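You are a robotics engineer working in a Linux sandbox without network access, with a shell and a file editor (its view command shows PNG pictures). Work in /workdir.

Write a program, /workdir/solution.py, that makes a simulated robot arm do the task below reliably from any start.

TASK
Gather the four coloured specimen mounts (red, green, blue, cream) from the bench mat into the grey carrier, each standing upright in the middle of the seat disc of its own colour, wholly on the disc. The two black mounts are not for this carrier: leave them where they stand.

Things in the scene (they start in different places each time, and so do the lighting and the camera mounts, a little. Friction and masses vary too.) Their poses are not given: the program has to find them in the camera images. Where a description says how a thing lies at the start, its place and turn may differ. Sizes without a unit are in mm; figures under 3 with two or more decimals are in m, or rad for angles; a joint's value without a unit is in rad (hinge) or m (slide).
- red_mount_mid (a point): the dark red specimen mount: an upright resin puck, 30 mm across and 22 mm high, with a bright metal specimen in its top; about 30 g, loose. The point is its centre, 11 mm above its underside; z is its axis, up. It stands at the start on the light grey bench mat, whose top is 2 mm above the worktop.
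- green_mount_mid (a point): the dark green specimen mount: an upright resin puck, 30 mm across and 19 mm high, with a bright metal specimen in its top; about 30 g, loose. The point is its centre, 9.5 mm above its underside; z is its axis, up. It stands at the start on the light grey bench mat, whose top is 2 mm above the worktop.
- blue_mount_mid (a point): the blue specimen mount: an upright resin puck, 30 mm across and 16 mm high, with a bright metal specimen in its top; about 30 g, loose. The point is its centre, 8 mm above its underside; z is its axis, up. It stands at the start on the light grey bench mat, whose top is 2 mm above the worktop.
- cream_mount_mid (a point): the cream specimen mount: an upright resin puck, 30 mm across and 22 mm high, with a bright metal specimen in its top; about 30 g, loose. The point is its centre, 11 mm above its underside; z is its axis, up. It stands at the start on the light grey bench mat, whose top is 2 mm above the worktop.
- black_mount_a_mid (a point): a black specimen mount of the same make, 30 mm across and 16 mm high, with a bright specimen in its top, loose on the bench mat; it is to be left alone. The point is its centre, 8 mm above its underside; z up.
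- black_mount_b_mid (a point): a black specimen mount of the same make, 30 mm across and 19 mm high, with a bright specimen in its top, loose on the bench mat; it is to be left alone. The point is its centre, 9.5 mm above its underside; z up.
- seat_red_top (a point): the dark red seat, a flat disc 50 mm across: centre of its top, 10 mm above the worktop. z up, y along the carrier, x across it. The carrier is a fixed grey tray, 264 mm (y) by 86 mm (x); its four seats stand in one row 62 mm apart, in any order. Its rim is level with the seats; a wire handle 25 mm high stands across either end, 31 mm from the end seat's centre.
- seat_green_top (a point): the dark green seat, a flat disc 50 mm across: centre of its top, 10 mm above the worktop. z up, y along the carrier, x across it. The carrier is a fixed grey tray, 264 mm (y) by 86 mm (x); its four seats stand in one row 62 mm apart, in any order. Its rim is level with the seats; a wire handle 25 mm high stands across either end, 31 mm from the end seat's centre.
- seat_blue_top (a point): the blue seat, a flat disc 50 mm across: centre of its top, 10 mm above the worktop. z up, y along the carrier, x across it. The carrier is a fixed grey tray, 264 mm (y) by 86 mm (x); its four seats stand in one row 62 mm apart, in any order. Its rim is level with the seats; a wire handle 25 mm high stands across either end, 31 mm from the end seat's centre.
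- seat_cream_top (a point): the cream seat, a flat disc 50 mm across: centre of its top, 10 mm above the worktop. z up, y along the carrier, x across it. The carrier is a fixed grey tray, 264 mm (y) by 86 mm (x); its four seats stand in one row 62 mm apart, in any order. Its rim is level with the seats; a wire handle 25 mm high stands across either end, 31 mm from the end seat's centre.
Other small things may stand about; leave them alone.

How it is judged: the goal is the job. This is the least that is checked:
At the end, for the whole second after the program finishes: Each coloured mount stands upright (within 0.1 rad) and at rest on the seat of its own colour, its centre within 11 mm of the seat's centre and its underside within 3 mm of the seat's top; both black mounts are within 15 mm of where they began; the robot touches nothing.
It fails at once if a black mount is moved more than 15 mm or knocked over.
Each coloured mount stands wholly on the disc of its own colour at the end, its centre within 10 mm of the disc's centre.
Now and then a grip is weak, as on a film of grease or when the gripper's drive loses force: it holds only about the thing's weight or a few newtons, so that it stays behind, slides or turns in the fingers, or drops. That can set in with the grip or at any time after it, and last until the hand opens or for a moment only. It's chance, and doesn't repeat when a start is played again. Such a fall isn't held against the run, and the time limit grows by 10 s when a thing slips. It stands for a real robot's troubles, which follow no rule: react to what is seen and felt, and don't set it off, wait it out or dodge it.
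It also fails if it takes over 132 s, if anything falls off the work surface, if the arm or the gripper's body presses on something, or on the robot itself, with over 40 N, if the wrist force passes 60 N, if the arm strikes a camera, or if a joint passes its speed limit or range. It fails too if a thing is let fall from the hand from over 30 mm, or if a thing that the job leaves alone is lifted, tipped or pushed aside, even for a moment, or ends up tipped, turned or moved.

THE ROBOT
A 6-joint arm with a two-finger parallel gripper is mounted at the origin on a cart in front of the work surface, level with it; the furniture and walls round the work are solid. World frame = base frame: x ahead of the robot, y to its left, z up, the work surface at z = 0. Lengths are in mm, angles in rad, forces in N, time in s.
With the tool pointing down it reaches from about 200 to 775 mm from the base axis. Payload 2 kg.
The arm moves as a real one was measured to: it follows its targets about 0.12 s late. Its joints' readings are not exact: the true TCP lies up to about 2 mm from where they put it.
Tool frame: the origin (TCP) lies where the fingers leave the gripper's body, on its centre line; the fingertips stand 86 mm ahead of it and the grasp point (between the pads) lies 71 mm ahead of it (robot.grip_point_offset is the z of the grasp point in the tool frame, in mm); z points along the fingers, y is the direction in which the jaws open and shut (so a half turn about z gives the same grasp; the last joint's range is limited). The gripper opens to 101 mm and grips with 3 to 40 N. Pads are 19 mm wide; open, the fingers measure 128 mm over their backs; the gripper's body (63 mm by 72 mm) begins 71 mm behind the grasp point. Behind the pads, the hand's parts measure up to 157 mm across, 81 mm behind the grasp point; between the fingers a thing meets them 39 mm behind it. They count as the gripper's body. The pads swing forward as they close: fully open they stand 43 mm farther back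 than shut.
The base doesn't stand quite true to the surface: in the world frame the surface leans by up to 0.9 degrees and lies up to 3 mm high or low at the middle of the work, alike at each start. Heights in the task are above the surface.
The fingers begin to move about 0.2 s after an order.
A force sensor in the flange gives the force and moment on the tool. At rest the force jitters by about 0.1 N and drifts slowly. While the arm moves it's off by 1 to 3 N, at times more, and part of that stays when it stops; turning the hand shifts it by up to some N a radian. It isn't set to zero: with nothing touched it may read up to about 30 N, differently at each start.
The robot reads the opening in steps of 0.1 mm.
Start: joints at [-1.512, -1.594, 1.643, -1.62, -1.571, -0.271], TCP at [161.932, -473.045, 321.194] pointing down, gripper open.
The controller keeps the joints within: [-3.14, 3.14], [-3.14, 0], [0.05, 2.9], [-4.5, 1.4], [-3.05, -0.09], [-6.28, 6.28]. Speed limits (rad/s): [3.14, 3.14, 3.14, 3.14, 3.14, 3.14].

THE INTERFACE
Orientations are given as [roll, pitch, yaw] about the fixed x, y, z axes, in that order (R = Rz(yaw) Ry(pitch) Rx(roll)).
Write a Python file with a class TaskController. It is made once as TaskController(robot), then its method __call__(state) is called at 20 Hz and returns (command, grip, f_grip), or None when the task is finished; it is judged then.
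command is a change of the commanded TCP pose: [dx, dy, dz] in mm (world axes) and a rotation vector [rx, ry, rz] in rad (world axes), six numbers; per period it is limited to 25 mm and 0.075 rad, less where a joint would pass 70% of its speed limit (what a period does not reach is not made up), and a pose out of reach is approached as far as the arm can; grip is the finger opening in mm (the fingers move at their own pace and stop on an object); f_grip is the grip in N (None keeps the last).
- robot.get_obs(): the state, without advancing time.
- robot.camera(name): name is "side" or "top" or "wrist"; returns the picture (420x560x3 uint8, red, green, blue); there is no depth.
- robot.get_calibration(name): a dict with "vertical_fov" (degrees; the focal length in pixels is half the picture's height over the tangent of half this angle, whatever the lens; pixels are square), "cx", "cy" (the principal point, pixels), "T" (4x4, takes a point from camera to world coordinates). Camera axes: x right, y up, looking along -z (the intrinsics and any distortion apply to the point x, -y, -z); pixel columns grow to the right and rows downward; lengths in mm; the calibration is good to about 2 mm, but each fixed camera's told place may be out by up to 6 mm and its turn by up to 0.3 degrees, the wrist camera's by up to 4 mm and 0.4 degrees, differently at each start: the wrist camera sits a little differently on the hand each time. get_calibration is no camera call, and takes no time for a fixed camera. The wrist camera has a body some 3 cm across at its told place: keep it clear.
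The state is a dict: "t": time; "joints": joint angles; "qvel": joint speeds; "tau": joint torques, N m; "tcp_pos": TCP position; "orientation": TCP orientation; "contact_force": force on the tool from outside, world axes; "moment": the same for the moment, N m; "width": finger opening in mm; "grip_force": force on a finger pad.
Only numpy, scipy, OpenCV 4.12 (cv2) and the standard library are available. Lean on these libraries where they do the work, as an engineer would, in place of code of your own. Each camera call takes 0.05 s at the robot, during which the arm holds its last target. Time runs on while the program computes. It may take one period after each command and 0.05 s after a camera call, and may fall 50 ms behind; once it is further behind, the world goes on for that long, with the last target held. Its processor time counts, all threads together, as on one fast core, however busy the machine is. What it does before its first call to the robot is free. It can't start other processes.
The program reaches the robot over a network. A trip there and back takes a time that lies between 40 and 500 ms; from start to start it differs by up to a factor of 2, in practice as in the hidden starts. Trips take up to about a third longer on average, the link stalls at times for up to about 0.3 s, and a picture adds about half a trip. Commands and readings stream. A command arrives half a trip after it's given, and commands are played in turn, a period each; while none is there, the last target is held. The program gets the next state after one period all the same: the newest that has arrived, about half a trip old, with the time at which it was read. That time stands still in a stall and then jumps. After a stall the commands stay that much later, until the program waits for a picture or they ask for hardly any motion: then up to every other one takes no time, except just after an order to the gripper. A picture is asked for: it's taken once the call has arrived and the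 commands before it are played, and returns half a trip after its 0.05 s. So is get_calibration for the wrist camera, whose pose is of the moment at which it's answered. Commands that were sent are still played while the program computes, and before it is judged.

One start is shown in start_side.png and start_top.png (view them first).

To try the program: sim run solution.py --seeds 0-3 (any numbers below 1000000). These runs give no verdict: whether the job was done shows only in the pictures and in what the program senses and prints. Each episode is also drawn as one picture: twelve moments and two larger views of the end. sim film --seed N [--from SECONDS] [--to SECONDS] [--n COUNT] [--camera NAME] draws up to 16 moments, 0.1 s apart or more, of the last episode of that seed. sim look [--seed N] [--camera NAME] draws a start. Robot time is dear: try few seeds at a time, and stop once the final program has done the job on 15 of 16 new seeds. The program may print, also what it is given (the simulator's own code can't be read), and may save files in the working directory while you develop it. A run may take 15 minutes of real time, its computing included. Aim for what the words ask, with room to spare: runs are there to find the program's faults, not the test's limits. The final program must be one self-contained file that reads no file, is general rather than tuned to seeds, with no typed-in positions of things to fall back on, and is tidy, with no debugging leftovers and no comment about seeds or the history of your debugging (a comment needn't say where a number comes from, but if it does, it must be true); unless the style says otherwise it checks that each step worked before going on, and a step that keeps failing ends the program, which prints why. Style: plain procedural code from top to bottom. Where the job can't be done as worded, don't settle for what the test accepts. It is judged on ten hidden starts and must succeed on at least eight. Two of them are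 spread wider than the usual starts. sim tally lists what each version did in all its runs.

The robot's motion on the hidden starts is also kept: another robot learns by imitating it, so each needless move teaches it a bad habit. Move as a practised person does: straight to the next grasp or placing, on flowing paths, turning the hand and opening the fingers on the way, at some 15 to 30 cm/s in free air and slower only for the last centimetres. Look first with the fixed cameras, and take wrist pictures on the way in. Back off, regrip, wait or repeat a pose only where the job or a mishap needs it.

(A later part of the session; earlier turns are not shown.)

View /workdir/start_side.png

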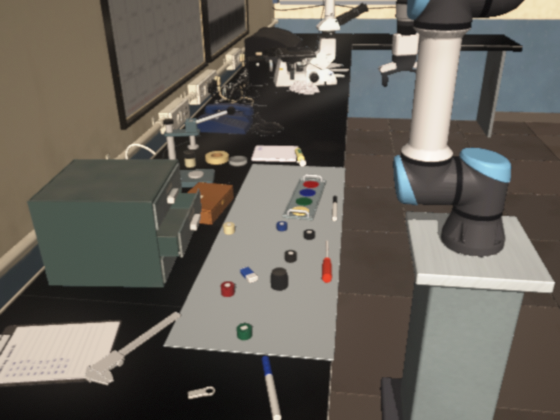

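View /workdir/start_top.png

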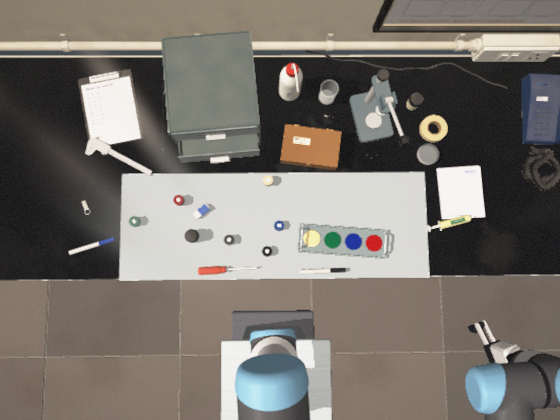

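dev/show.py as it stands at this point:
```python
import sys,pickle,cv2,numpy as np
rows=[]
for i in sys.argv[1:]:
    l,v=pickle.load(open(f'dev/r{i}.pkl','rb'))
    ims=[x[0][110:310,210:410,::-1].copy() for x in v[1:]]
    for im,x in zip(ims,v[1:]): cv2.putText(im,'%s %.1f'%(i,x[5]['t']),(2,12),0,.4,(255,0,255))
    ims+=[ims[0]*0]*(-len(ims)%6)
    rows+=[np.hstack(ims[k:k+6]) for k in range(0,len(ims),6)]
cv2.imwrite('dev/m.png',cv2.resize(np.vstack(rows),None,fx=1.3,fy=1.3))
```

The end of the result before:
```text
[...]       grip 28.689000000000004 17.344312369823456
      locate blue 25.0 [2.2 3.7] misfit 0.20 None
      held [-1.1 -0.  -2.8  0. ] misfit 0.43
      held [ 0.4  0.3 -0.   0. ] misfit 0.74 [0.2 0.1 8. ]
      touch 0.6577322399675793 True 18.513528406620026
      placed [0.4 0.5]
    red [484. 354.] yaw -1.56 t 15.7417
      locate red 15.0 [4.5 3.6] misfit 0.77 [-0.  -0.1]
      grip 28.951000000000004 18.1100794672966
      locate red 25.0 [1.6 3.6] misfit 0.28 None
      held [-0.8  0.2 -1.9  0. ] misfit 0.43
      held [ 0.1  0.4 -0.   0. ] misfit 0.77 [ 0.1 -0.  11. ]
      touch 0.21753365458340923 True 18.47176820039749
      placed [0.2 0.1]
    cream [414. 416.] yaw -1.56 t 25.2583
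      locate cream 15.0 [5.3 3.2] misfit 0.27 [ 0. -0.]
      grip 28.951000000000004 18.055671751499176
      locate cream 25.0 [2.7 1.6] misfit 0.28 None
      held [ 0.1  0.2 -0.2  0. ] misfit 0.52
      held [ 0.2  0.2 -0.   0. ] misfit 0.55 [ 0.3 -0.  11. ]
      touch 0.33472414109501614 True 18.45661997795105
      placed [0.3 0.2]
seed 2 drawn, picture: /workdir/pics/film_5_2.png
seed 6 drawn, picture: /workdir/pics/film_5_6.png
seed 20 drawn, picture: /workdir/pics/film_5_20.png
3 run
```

```bash
cd /workdir; python3 dev/show.py 3351 6347 4082
```

View /workdir/dev/m.png

View /workdir/pics/film_5_20.png

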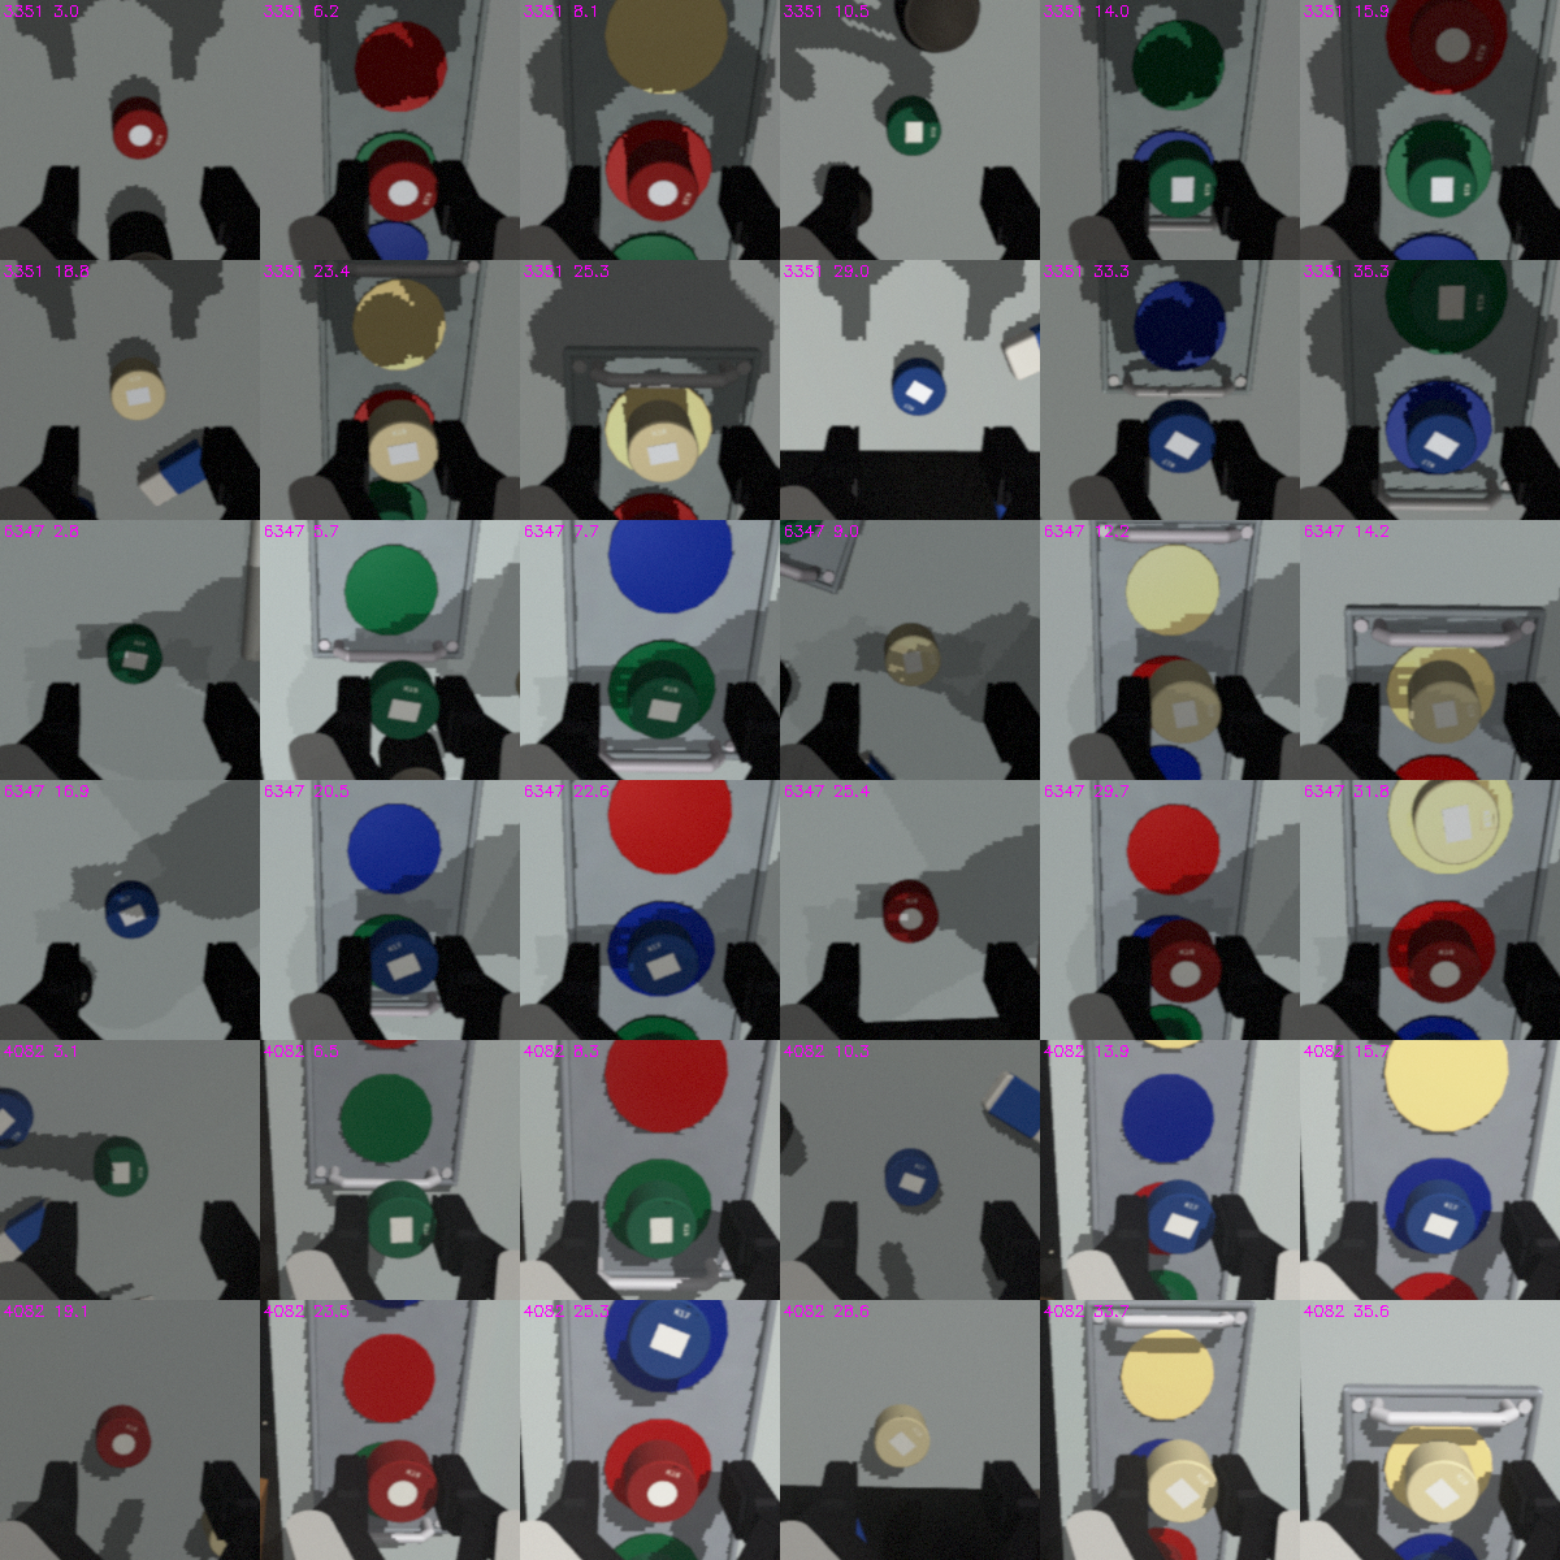

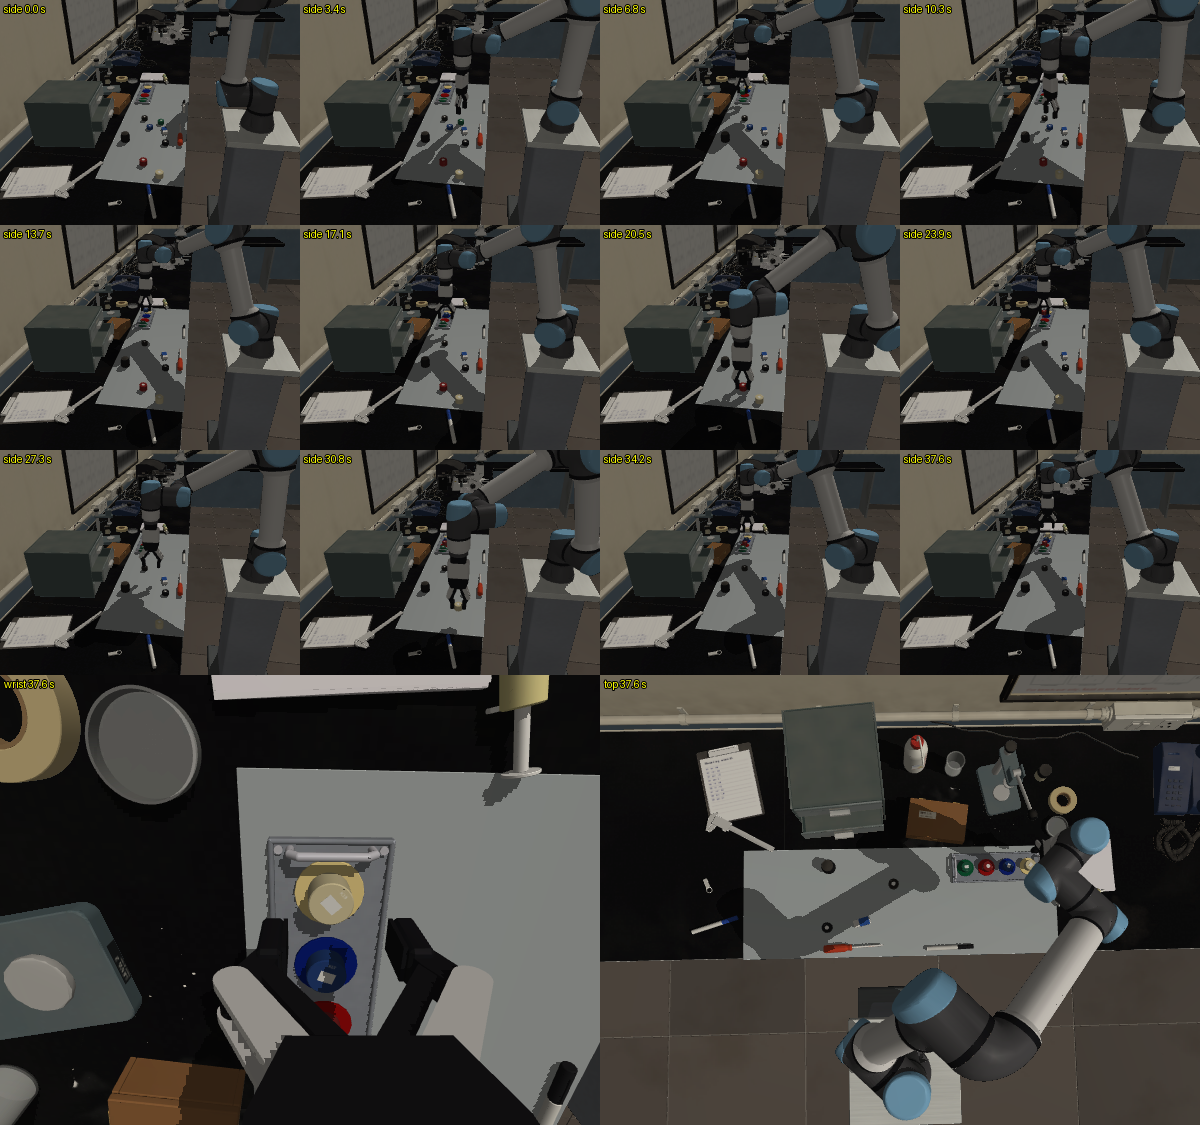

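```bash
cd /workdir; cat > dev/f.py <<'E'
import pickle,sys,numpy as np
np.set_printoptions(precision=1,suppress=True,linewidth=150)
l,v=pickle.load(open(f'dev/r{sys.argv[1]}.pkl','rb'))
a,b=map(float,sys.argv[2:4]);f0=l[0][0]['contact_force']
for st,p,o in l:
    if a<=st['t']<=b: print('%.2f'%st['t'],st['tcp_pos']-[0,0,83],p,st['contact_force']-f0,o,round(st['width'],1),round(st['grip_force'],1))
print([(round(st['t'],2),round(float(np.linalg.norm(st['contact_force']-f0)))) for st,p,o in l if np.linalg.norm(st['contact_force']-f0)>9])
E
python3 dev/f.py 3351 2.7 8.7; python3 dev/f.py 6347 0 0
```

```text
2.73 [438.8   2.2  74. ] [449.9  21.8  67.2  -1.8   0. ] [ 2.   0.9 -1.4] 54.0 54.0 0.0
2.77 [442.9   9.6  71.5] [450.   22.   67.2  -1.8   0. ] [ 0.6  1.2 -1.4] 54.0 54.0 0.0
2.83 [445.9  15.   69.5] [450.   22.   67.2  -1.8   0. ] [-1.4 -0.3 -1.3] 54.0 54.0 0.0
2.88 [447.9  18.5  68.3] [450.   22.   67.2  -1.8   0. ] [-0.4 -0.  -1.2] 54.0 54.0 0.0
2.92 [449.   20.4  67.6] [450.   22.   67.2  -1.8   0. ] [-0.3  0.2 -1.1] 54.0 54.0 0.0
2.98 [449.5  21.3  67.4] [449.9  22.   66.4  -1.8   0. ] [ 0.1 -1.  -0.7] 54.0 54.0 0.0
3.17 [450.   22.   67.2] [449.5  21.9  63.3  -1.8   0. ] [ 0.2 -1.3 -0.5] 54.0 54.0 0.0
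3.22 [450.   22.   67.2] [448.7  21.8  57.   -1.8   0. ] [-0.2 -1.7 -0.2] 54.0 54.0 0.0
3.27 [450.   22.   66.9] [447.7  21.7  48.   -1.8   0. ] [-0.2 -1.6  0.2] 54.0 54.0 0.0
3.32 [449.9  21.9  65.8] [446.6  21.5  38.3  -1.8   0. ] [ 0.2 -1.7  1.4] 54.0 54.0 0.0
3.37 [449.7  21.8  62.8] [445.8  21.4  30.1  -1.8   0. ] [ 0.5 -0.9  1.7] 54.0 54.0 0.0
3.42 [449.1  21.7  57.5] [445.4  21.3  24.2  -1.8   0. ] [ 0.5 -0.9  1.3] 54.0 54.0 0.0
3.47 [448.3  21.6  50. ] [445.3  21.3  20.2  -1.8   0. ] [-1.1 -0.9  1.5] 54.0 54.0 0.0
3.52 [447.2  21.5  41.5] [445.3  21.3  17.   -1.8   0. ] [ 1.1 -0.1  0.7] 54.0 54.0 0.0
3.57 [446.3  21.4  33.7] [445.3  21.3  14.2  -1.8   0. ] [-0.2  0.3 -0. ] 54.0 54.0 0.0
3.62 [445.7  21.4  27.4] [445.3  21.3  12.1  -1.8   0. ] [-0.5 -1.9  0. ] 54.0 54.0 0.0
3.67 [445.4  21.4  22.5] [445.3  21.3  10.9  -1.8   0. ] [-0.3 -1.9  0.1] 54.0 54.0 0.0
3.72 [445.3  21.3  18.7] [445.3  21.3  10.3  -1.8   0. ] [-0.7 -1.6 -0.1] 54.0 54.0 0.0
3.77 [445.3  21.3  15.6] [445.3  21.3  10.2  -1.8   0. ] [-1.1 -0.2  0.4] 54.0 54.0 0.0
3.82 [445.2  21.3  13.3] [445.3  21.3  10.2  -1.8   0. ] [-0.7 -0.2  1. ] 18.0 54.0 0.0
3.87 [445.3  21.3  11.9] [445.3  21.3  10.2  -1.8   0. ] [-0.1 -0.7  1. ] 18.0 54.0 0.0
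3.92 [445.2  21.3  10.9] [445.3  21.3  10.2  -1.8   0. ] [-0.4 -0.5  0.8] 18.0 54.0 0.0
3.97 [445.2  21.3  10.5] [445.3  21.3  10.2  -1.8   0. ] [-0.2 -0.8  0.7] 18.0 54.0 0.0
4.02 [445.3  21.3  10.3] [445.3  21.3  10.2  -1.8   0. ] [-0.3 -0.8  0.2] 18.0 54.0 0.0
4.07 [445.3  21.3  10.2] [445.3  21.3  10.2  -1.8   0. ] [ 0.5 -1.   0.6] 18.0 54.0 0.0
4.12 [445.3  21.3  10.2] [445.3  21.3  10.2  -1.8   0. ] [ 0.2 -1.   0.6] 18.0 50.0 0.0
4.17 [445.3  21.3  10.2] [445.3  21.3  10.2  -1.8   0. ] [ 0.  -1.1  0.3] 18.0 43.8 0.0
4.22 [445.3  21.3  10.2] [445.3  21.3  10.2  -1.8   0. ] [ 0.5 -0.7  0.5] 18.0 37.3 0.0
4.27 [445.3  21.3  10.2] [445.3  21.3  10.2  -1.8   0. ] [ 0.4 -0.9  0.8] 18.0 31.0 0.0
4.32 [445.4  21.3  10.4] [445.3  21.3  10.2  -1.8   0. ] [-0.8 -0.3  4.7] 18.0 29.0 17.3
4.37 [445.4  21.3  10.4] [445.3  21.3  10.5  -1.8   0. ] [-0.1 -0.8  4.3] 18.0 29.0 17.4
4.42 [445.4  21.3  10.4] [445.3  21.3  12.1  -1.8   0. ] [ 0.1 -0.7  4.7] 18.0 29.0 17.4
4.47 [445.4  21.3  10.4] [445.3  21.3  15.6  -1.8   0. ] [-0.2 -0.5  4.1] 18.0 29.0 17.3
4.52 [445.4  21.3  10.5] [445.3  21.3  21.6  -1.8   0. ] [ 0.4 -0.9  1. ] 18.0 29.0 17.9
4.57 [445.2  21.3  10.9] [445.3  21.3  29.5  -1.8   0. ] [ 0.7 -0.4  0.1] 18.0 29.0 18.0
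4.62 [445.1  21.4  12.4] [445.3  21.3  38.7  -1.8   0. ] [ 0.7 -1.1 -0.3] 18.0 29.0 18.0
4.67 [445.1  21.4  15.6] [445.3  21.1  47.8  -1.8   0. ] [ 0.4 -0.6 -0.8] 18.0 29.0 18.0
4.72 [445.1  21.3  20.8] [445.3  19.8  55.8  -1.8   0. ] [ 1.1 -1.2 -0.6] 18.0 29.0 18.0
4.77 [445.2  21.3  27.8] [445.2  16.8  61.8  -1.8   0. ] [ 1.  -0.4 -1.8] 18.0 29.0 18.0
4.82 [445.3  21.2  35.9] [445.   11.2  65.4  -1.8   0. ] [ 1.   0.8 -0.8] 18.0 29.0 18.0
4.87 [445.4  20.8  44.4] [444.7   2.9  67.   -1.8   0. ] [ 0.4 -0.3 -0.5] 18.0 29.0 18.0
4.92 [445.5  19.4  52.2] [444.3  -7.9  67.4  -1.8   0. ] [-0.3 -0.6 -0.6] 18.0 29.0 18.0
4.97 [445.4  16.5  58.5] [443.9 -20.6  67.5  -1.8   0. ] [-0.8  0.1  0. ] 18.0 29.0 18.0
5.02 [445.3  11.4  62.8] [443.4 -34.2  67.6  -1.8   0. ] [-0.5  1.6 -0.9] 18.0 29.0 18.0
5.07 [445.    4.   65.4] [442.9 -48.1  67.7  -1.8   0. ] [-0.3  0.5 -0.5] 18.0 29.0 18.0
5.12 [444.7  -5.8  66.6] [442.5 -62.   67.8  -1.8   0. ] [-0.5 -0.4 -1.2] 18.0 29.0 18.0
5.17 [444.3 -17.3  67.2] [442.  -75.9  67.9  -1.8   0. ] [-0.6 -0.3 -1.2] 18.0 29.0 18.0
5.22 [443.9 -30.1  67.5] [441.5 -89.8  68.   -1.8   0. ] [-0.1 -0.8 -1.9] 18.0 29.0 18.0
5.27 [443.5 -43.5  67.6] [ 441.1 -103.7   68.1   -1.8    0. ] [ 0.6 -0.2 -0.2] 18.0 29.0 18.0
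5.32 [443.  -57.2  67.8] [ 440.6 -117.6   68.2   -1.8    0. ] [ 0.4  0.2 -2. ] 18.0 29.0 18.0
5.37 [442.6 -71.   67.9] [ 440.1 -131.5   68.3   -1.8    0. ] [-0.5  1.2 -1.3] 18.0 29.0 18.0
5.42 [442.1 -84.9  68. ] [ 439.6 -145.4   68.4   -1.8    0. ] [-1.6  1.3 -0.2] 18.0 29.0 18.0
5.47 [441.6 -98.8  68.1] [ 439.2 -159.3   68.5   -1.8    0. ] [-0.4 -1.3 -0.5] 18.0 29.0 18.0
5.52 [ 441.1 -112.6   68.2] [ 438.7 -173.2   68.6   -1.8    0. ] [-2.  -0.2  0.2] 18.0 29.0 18.0
5.57 [ 440.7 -126.5   68.3] [ 438.2 -187.1   68.7   -1.8    0. ] [-1.  1.  0.] 18.0 29.0 18.0
5.62 [ 440.2 -140.4   68.4] [ 437.8 -201.    68.8   -1.8    0. ] [-0.3 -0.4  0.4] 18.0 29.0 18.0
5.67 [ 439.7 -154.3   68.5] [ 437.3 -214.6   68.9   -1.8    0. ] [ 0.5 -0.9 -1.5] 18.0 29.0 18.0
5.72 [ 439.2 -168.2   68.6] [ 436.9 -227.3   69.    -1.8    0. ] [ 1.  -1.1  0.3] 18.0 29.0 18.0
5.77 [ 438.8 -182.1   68.7] [ 436.5 -238.1   69.    -1.8    0. ] [ 0.4 -1.8  1.1] 18.0 29.0 18.0
5.82 [ 438.3 -195.9   68.8] [ 436.2 -246.5   69.1   -1.8    0. ] [ 0.2 -0.8 -1.2] 18.0 29.0 18.0
5.87 [ 437.8 -209.3   68.9] [ 436.  -252.    69.1   -1.8    0. ] [-0.8 -3.4 -0.2] 18.0 29.0 18.0
5.92 [ 437.4 -221.9   69. ] [ 435.9 -255.1   69.2   -1.8    0. ] [-0.9 -2.3 -0.2] 18.0 29.0 18.0
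5.97 [ 436.9 -232.9   69. ] [ 435.9 -256.3   69.2   -1.8    0. ] [-1.1 -0.6 -0.2] 18.0 29.0 18.0
6.02 [ 436.5 -241.8   69.1] [ 435.9 -256.5   69.2   -1.8    0. ] [-0.3 -1.2 -1. ] 18.0 29.0 18.0
6.07 [ 436.2 -248.2   69.1] [ 435.9 -256.5   69.2   -1.8    0. ] [-1.1 -1.4  0.3] 18.0 29.0 18.0
6.12 [ 436.  -252.4   69.1] [ 435.9 -256.5   69.2   -1.8    0. ] [-0.4 -1.2 -0.3] 18.0 29.0 18.0
6.17 [ 435.9 -254.7   69.1] [ 435.9 -256.5   69.2   -1.8    0. ] [ 0.1 -1.1 -0.1] 18.0 29.0 18.0
6.22 [ 435.9 -255.8   69.1] [ 435.8 -256.9   68.9   -1.8    0. ] [ 0.5 -1.  -0.3] 18.0 29.0 18.0
6.40 [ 435.8 -256.5   69.1] [ 435.3 -258.4   67.7   -1.8    0. ] [ 0.4 -1.2 -0.5] 18.0 29.0 18.0
6.45 [ 435.8 -256.5   69.2] [ 434.2 -261.8   65.1   -1.8    0. ] [ 0.6 -1.  -0.3] 18.0 29.0 18.0
6.50 [ 435.8 -256.7   69.1] [ 432.6 -267.    61.    -1.8    0. ] [ 0.4 -1.1 -0.8] 18.0 29.0 18.0
6.55 [ 435.7 -257.2   68.7] [ 430.7 -273.4   55.9   -1.8    0. ] [ 1.  -0.4 -0.2] 18.0 29.0 18.0
6.60 [ 435.2 -258.8   67.5] [ 428.7 -279.8   50.4   -1.8    0. ] [-0.4 -0.6 -0.1] 18.0 29.0 18.0
6.65 [ 434.4 -261.8   65.2] [ 427.1 -285.    45.1   -1.8    0. ] [ 0.   0.  -0.4] 18.0 29.0 18.0
6.70 [ 433.  -266.3   61.7] [ 426.  -288.4   40.4   -1.8    0. ] [ 1.1  0.2 -0.8] 18.0 29.0 18.0
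6.75 [ 431.4 -271.8   57.2] [ 425.6 -289.9   36.4   -1.8    0. ] [1.7 0.3 0.2] 18.0 29.0 18.0
6.80 [ 429.6 -277.5   52.2] [ 425.4 -290.3   33.    -1.8    0. ] [ 1.7 -0.3 -0.6] 18.0 29.0 18.0
6.85 [ 428.  -282.4   47.1] [ 425.4 -290.3   29.7   -1.8    0. ] [ 0.6 -1.   0.4] 18.0 29.0 18.0
6.90 [ 426.8 -286.1   42.4] [ 425.4 -290.3   26.9   -1.8    0. ] [-0.7 -1.4 -0.3] 18.0 29.0 18.0
6.95 [ 426.  -288.3   38.2] [ 425.4 -290.3   24.9   -1.8    0. ] [-0.1 -0.8  0.1] 18.0 29.0 18.0
7.00 [ 425.7 -289.4   34.4] [ 425.4 -290.3   23.6   -1.8    0. ] [ 0.3 -1.4  0.2] 18.0 29.0 18.0
7.05 [ 425.5 -289.9   31.1] [ 425.4 -290.3   23.1   -1.8    0. ] [-0.3 -0.7 -0.1] 18.0 29.0 18.0
7.10 [ 425.4 -290.1   28.2] [ 425.4 -290.3   23.    -1.8    0. ] [-0.6 -0.9 -0.1] 18.0 29.0 18.0
7.15 [ 425.4 -290.2   26.1] [ 425.4 -290.3   22.6   -1.8    0. ] [ 0.5 -0.2  0.4] 18.0 29.0 18.0
7.20 [ 425.4 -290.2   24.5] [ 425.4 -290.3   22.2   -1.8    0. ] [-1.  -0.6  0.2] 18.0 29.0 18.0
7.25 [ 425.4 -290.2   23.6] [ 425.4 -290.3   21.8   -1.8    0. ] [-1.5 -0.7 -0.1] 18.0 29.0 18.0
7.30 [ 425.4 -290.2   23.1] [ 425.4 -290.3   21.4   -1.8    0. ] [-0.8 -0.7  0.3] 18.0 29.0 18.0
7.35 [ 425.4 -290.2   22.7] [ 425.4 -290.3   21.    -1.8    0. ] [-1.2 -0.   0. ] 18.0 29.0 18.0
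7.40 [ 425.4 -290.3   22.3] [ 425.4 -290.3   20.6   -1.8    0. ] [-0.9 -0.1  0.2] 18.0 29.0 18.0
7.45 [ 425.4 -290.3   21.9] [ 425.4 -290.3   20.2   -1.8    0. ] [-0.6 -0.3 -0.1] 18.0 29.0 18.0
7.50 [ 425.4 -290.3   21.5] [ 425.4 -290.3   19.8   -1.8    0. ] [-0.8 -0.3 -0. ] 18.0 29.0 18.0
7.55 [ 425.4 -290.3   21.1] [ 425.4 -290.3   19.4   -1.8    0. ] [-0.8 -0.6  0.3] 18.0 29.0 18.0
7.60 [ 425.5 -290.4   20.9] [ 425.4 -290.3   20.9   -1.8    0. ] [-2.1  1.2  9.8] 18.0 29.0 18.8
7.65 [ 425.6 -290.5   20.8] [ 425.4 -290.3   20.9   -1.8    0. ] [-3.3  1.9 14.8] 54.0 29.0 19.3
7.70 [ 425.7 -290.6   20.8] [ 425.4 -290.3   20.9   -1.8    0. ] [-3.6  3.1 18.7] 54.0 29.0 19.7
7.75 [ 425.7 -290.6   20.9] [ 425.4 -290.3   20.9   -1.8    0. ] [-1.3  0.   7.7] 54.0 29.0 18.8
7.80 [ 425.7 -290.5   21. ] [ 425.4 -290.3   20.9   -1.8    0. ] [-0.3 -1.1  2. ] 54.0 29.0 18.2
7.85 [ 425.6 -290.4   21. ] [ 425.4 -290.3   20.9   -1.8    0. ] [-0.4 -0.9  1.2] 54.0 29.0 18.2
7.90 [ 425.5 -290.4   21. ] [ 425.4 -290.3   20.9   -1.8    0. ] [-0.7 -1.1  0.7] 54.0 29.0 18.1
7.95 [ 425.5 -290.3   21. ] [ 425.4 -290.3   20.9   -1.8    0. ] [-0.8 -0.9  0.1] 54.0 33.0 0.0
8.00 [ 425.4 -290.3   20.9] [ 425.4 -290.3   20.9   -1.8    0. ] [-0.2 -1.1  0.1] 54.0 39.3 0.0
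8.05 [ 425.4 -290.3   20.9] [ 425.4 -290.3   21.4   -1.8    0. ] [-0.4 -1.   0.2] 54.0 45.6 0.0
8.23 [ 425.4 -290.3   20.9] [ 425.4 -290.3   23.6   -1.8    0. ] [-0.5 -0.8  0.2] 54.0 54.0 0.0
8.28 [ 425.4 -290.3   20.9] [ 425.4 -290.3   28.5   -1.8    0. ] [-0.2 -0.9  0. ] 54.0 54.0 0.0
8.33 [ 425.4 -290.2   21.1] [ 425.4 -290.3   36.    -1.8    0. ] [-0.4 -1.1 -0.5] 54.0 54.0 0.0
8.38 [ 425.4 -290.2   21.8] [ 425.5 -290.    45.2   -1.8    0. ] [-0.2 -1.  -0.4] 54.0 54.0 0.0
8.43 [ 425.3 -290.2   24. ] [ 425.7 -288.8   54.4   -1.8    0. ] [ 0.8 -1.5 -1.7] 54.0 54.0 0.0
8.48 [ 425.3 -290.1   28.2] [ 426.4 -285.9   61.8   -1.8    0. ] [ 1.  -1.7 -1.4] 54.0 54.0 0.0
8.53 [ 425.4 -290.    34.6] [ 427.5 -280.5   66.6   -1.8    0. ] [ 0.6 -0.4 -1.1] 54.0 54.0 0.0
8.58 [ 425.5 -289.7   42.6] [ 429.1 -272.5   68.8   -1.8    0. ] [-0.  -1.8 -2.6] 54.0 54.0 0.0
8.63 [ 425.9 -288.6   50.9] [ 431.3 -262.1   69.2   -1.8    0. ] [ 0.5 -2.7 -0.5] 54.0 54.0 0.0
8.68 [ 426.6 -285.9   58.1] [ 433.8 -249.9   69.1   -1.8    0. ] [ 0.1 -1.6  0.2] 54.0 54.0 0.0
[(7.6, 10), (7.65, 15), (7.7, 19), (15.47, 14), (15.52, 19), (15.57, 10), (24.91, 11), (24.96, 15), (25.01, 11), (34.88, 15), (34.92, 21), (34.98, 27), (35.02, 23)]
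[(7.23, 13), (7.29, 19), (7.33, 22), (10.44, 15), (13.75, 14), (13.8, 16), (22.18, 10), (22.23, 17), (22.28, 17), (31.32, 10), (31.38, 16), (31.43, 20), (31.48, 25), (31.52, 20)]
```

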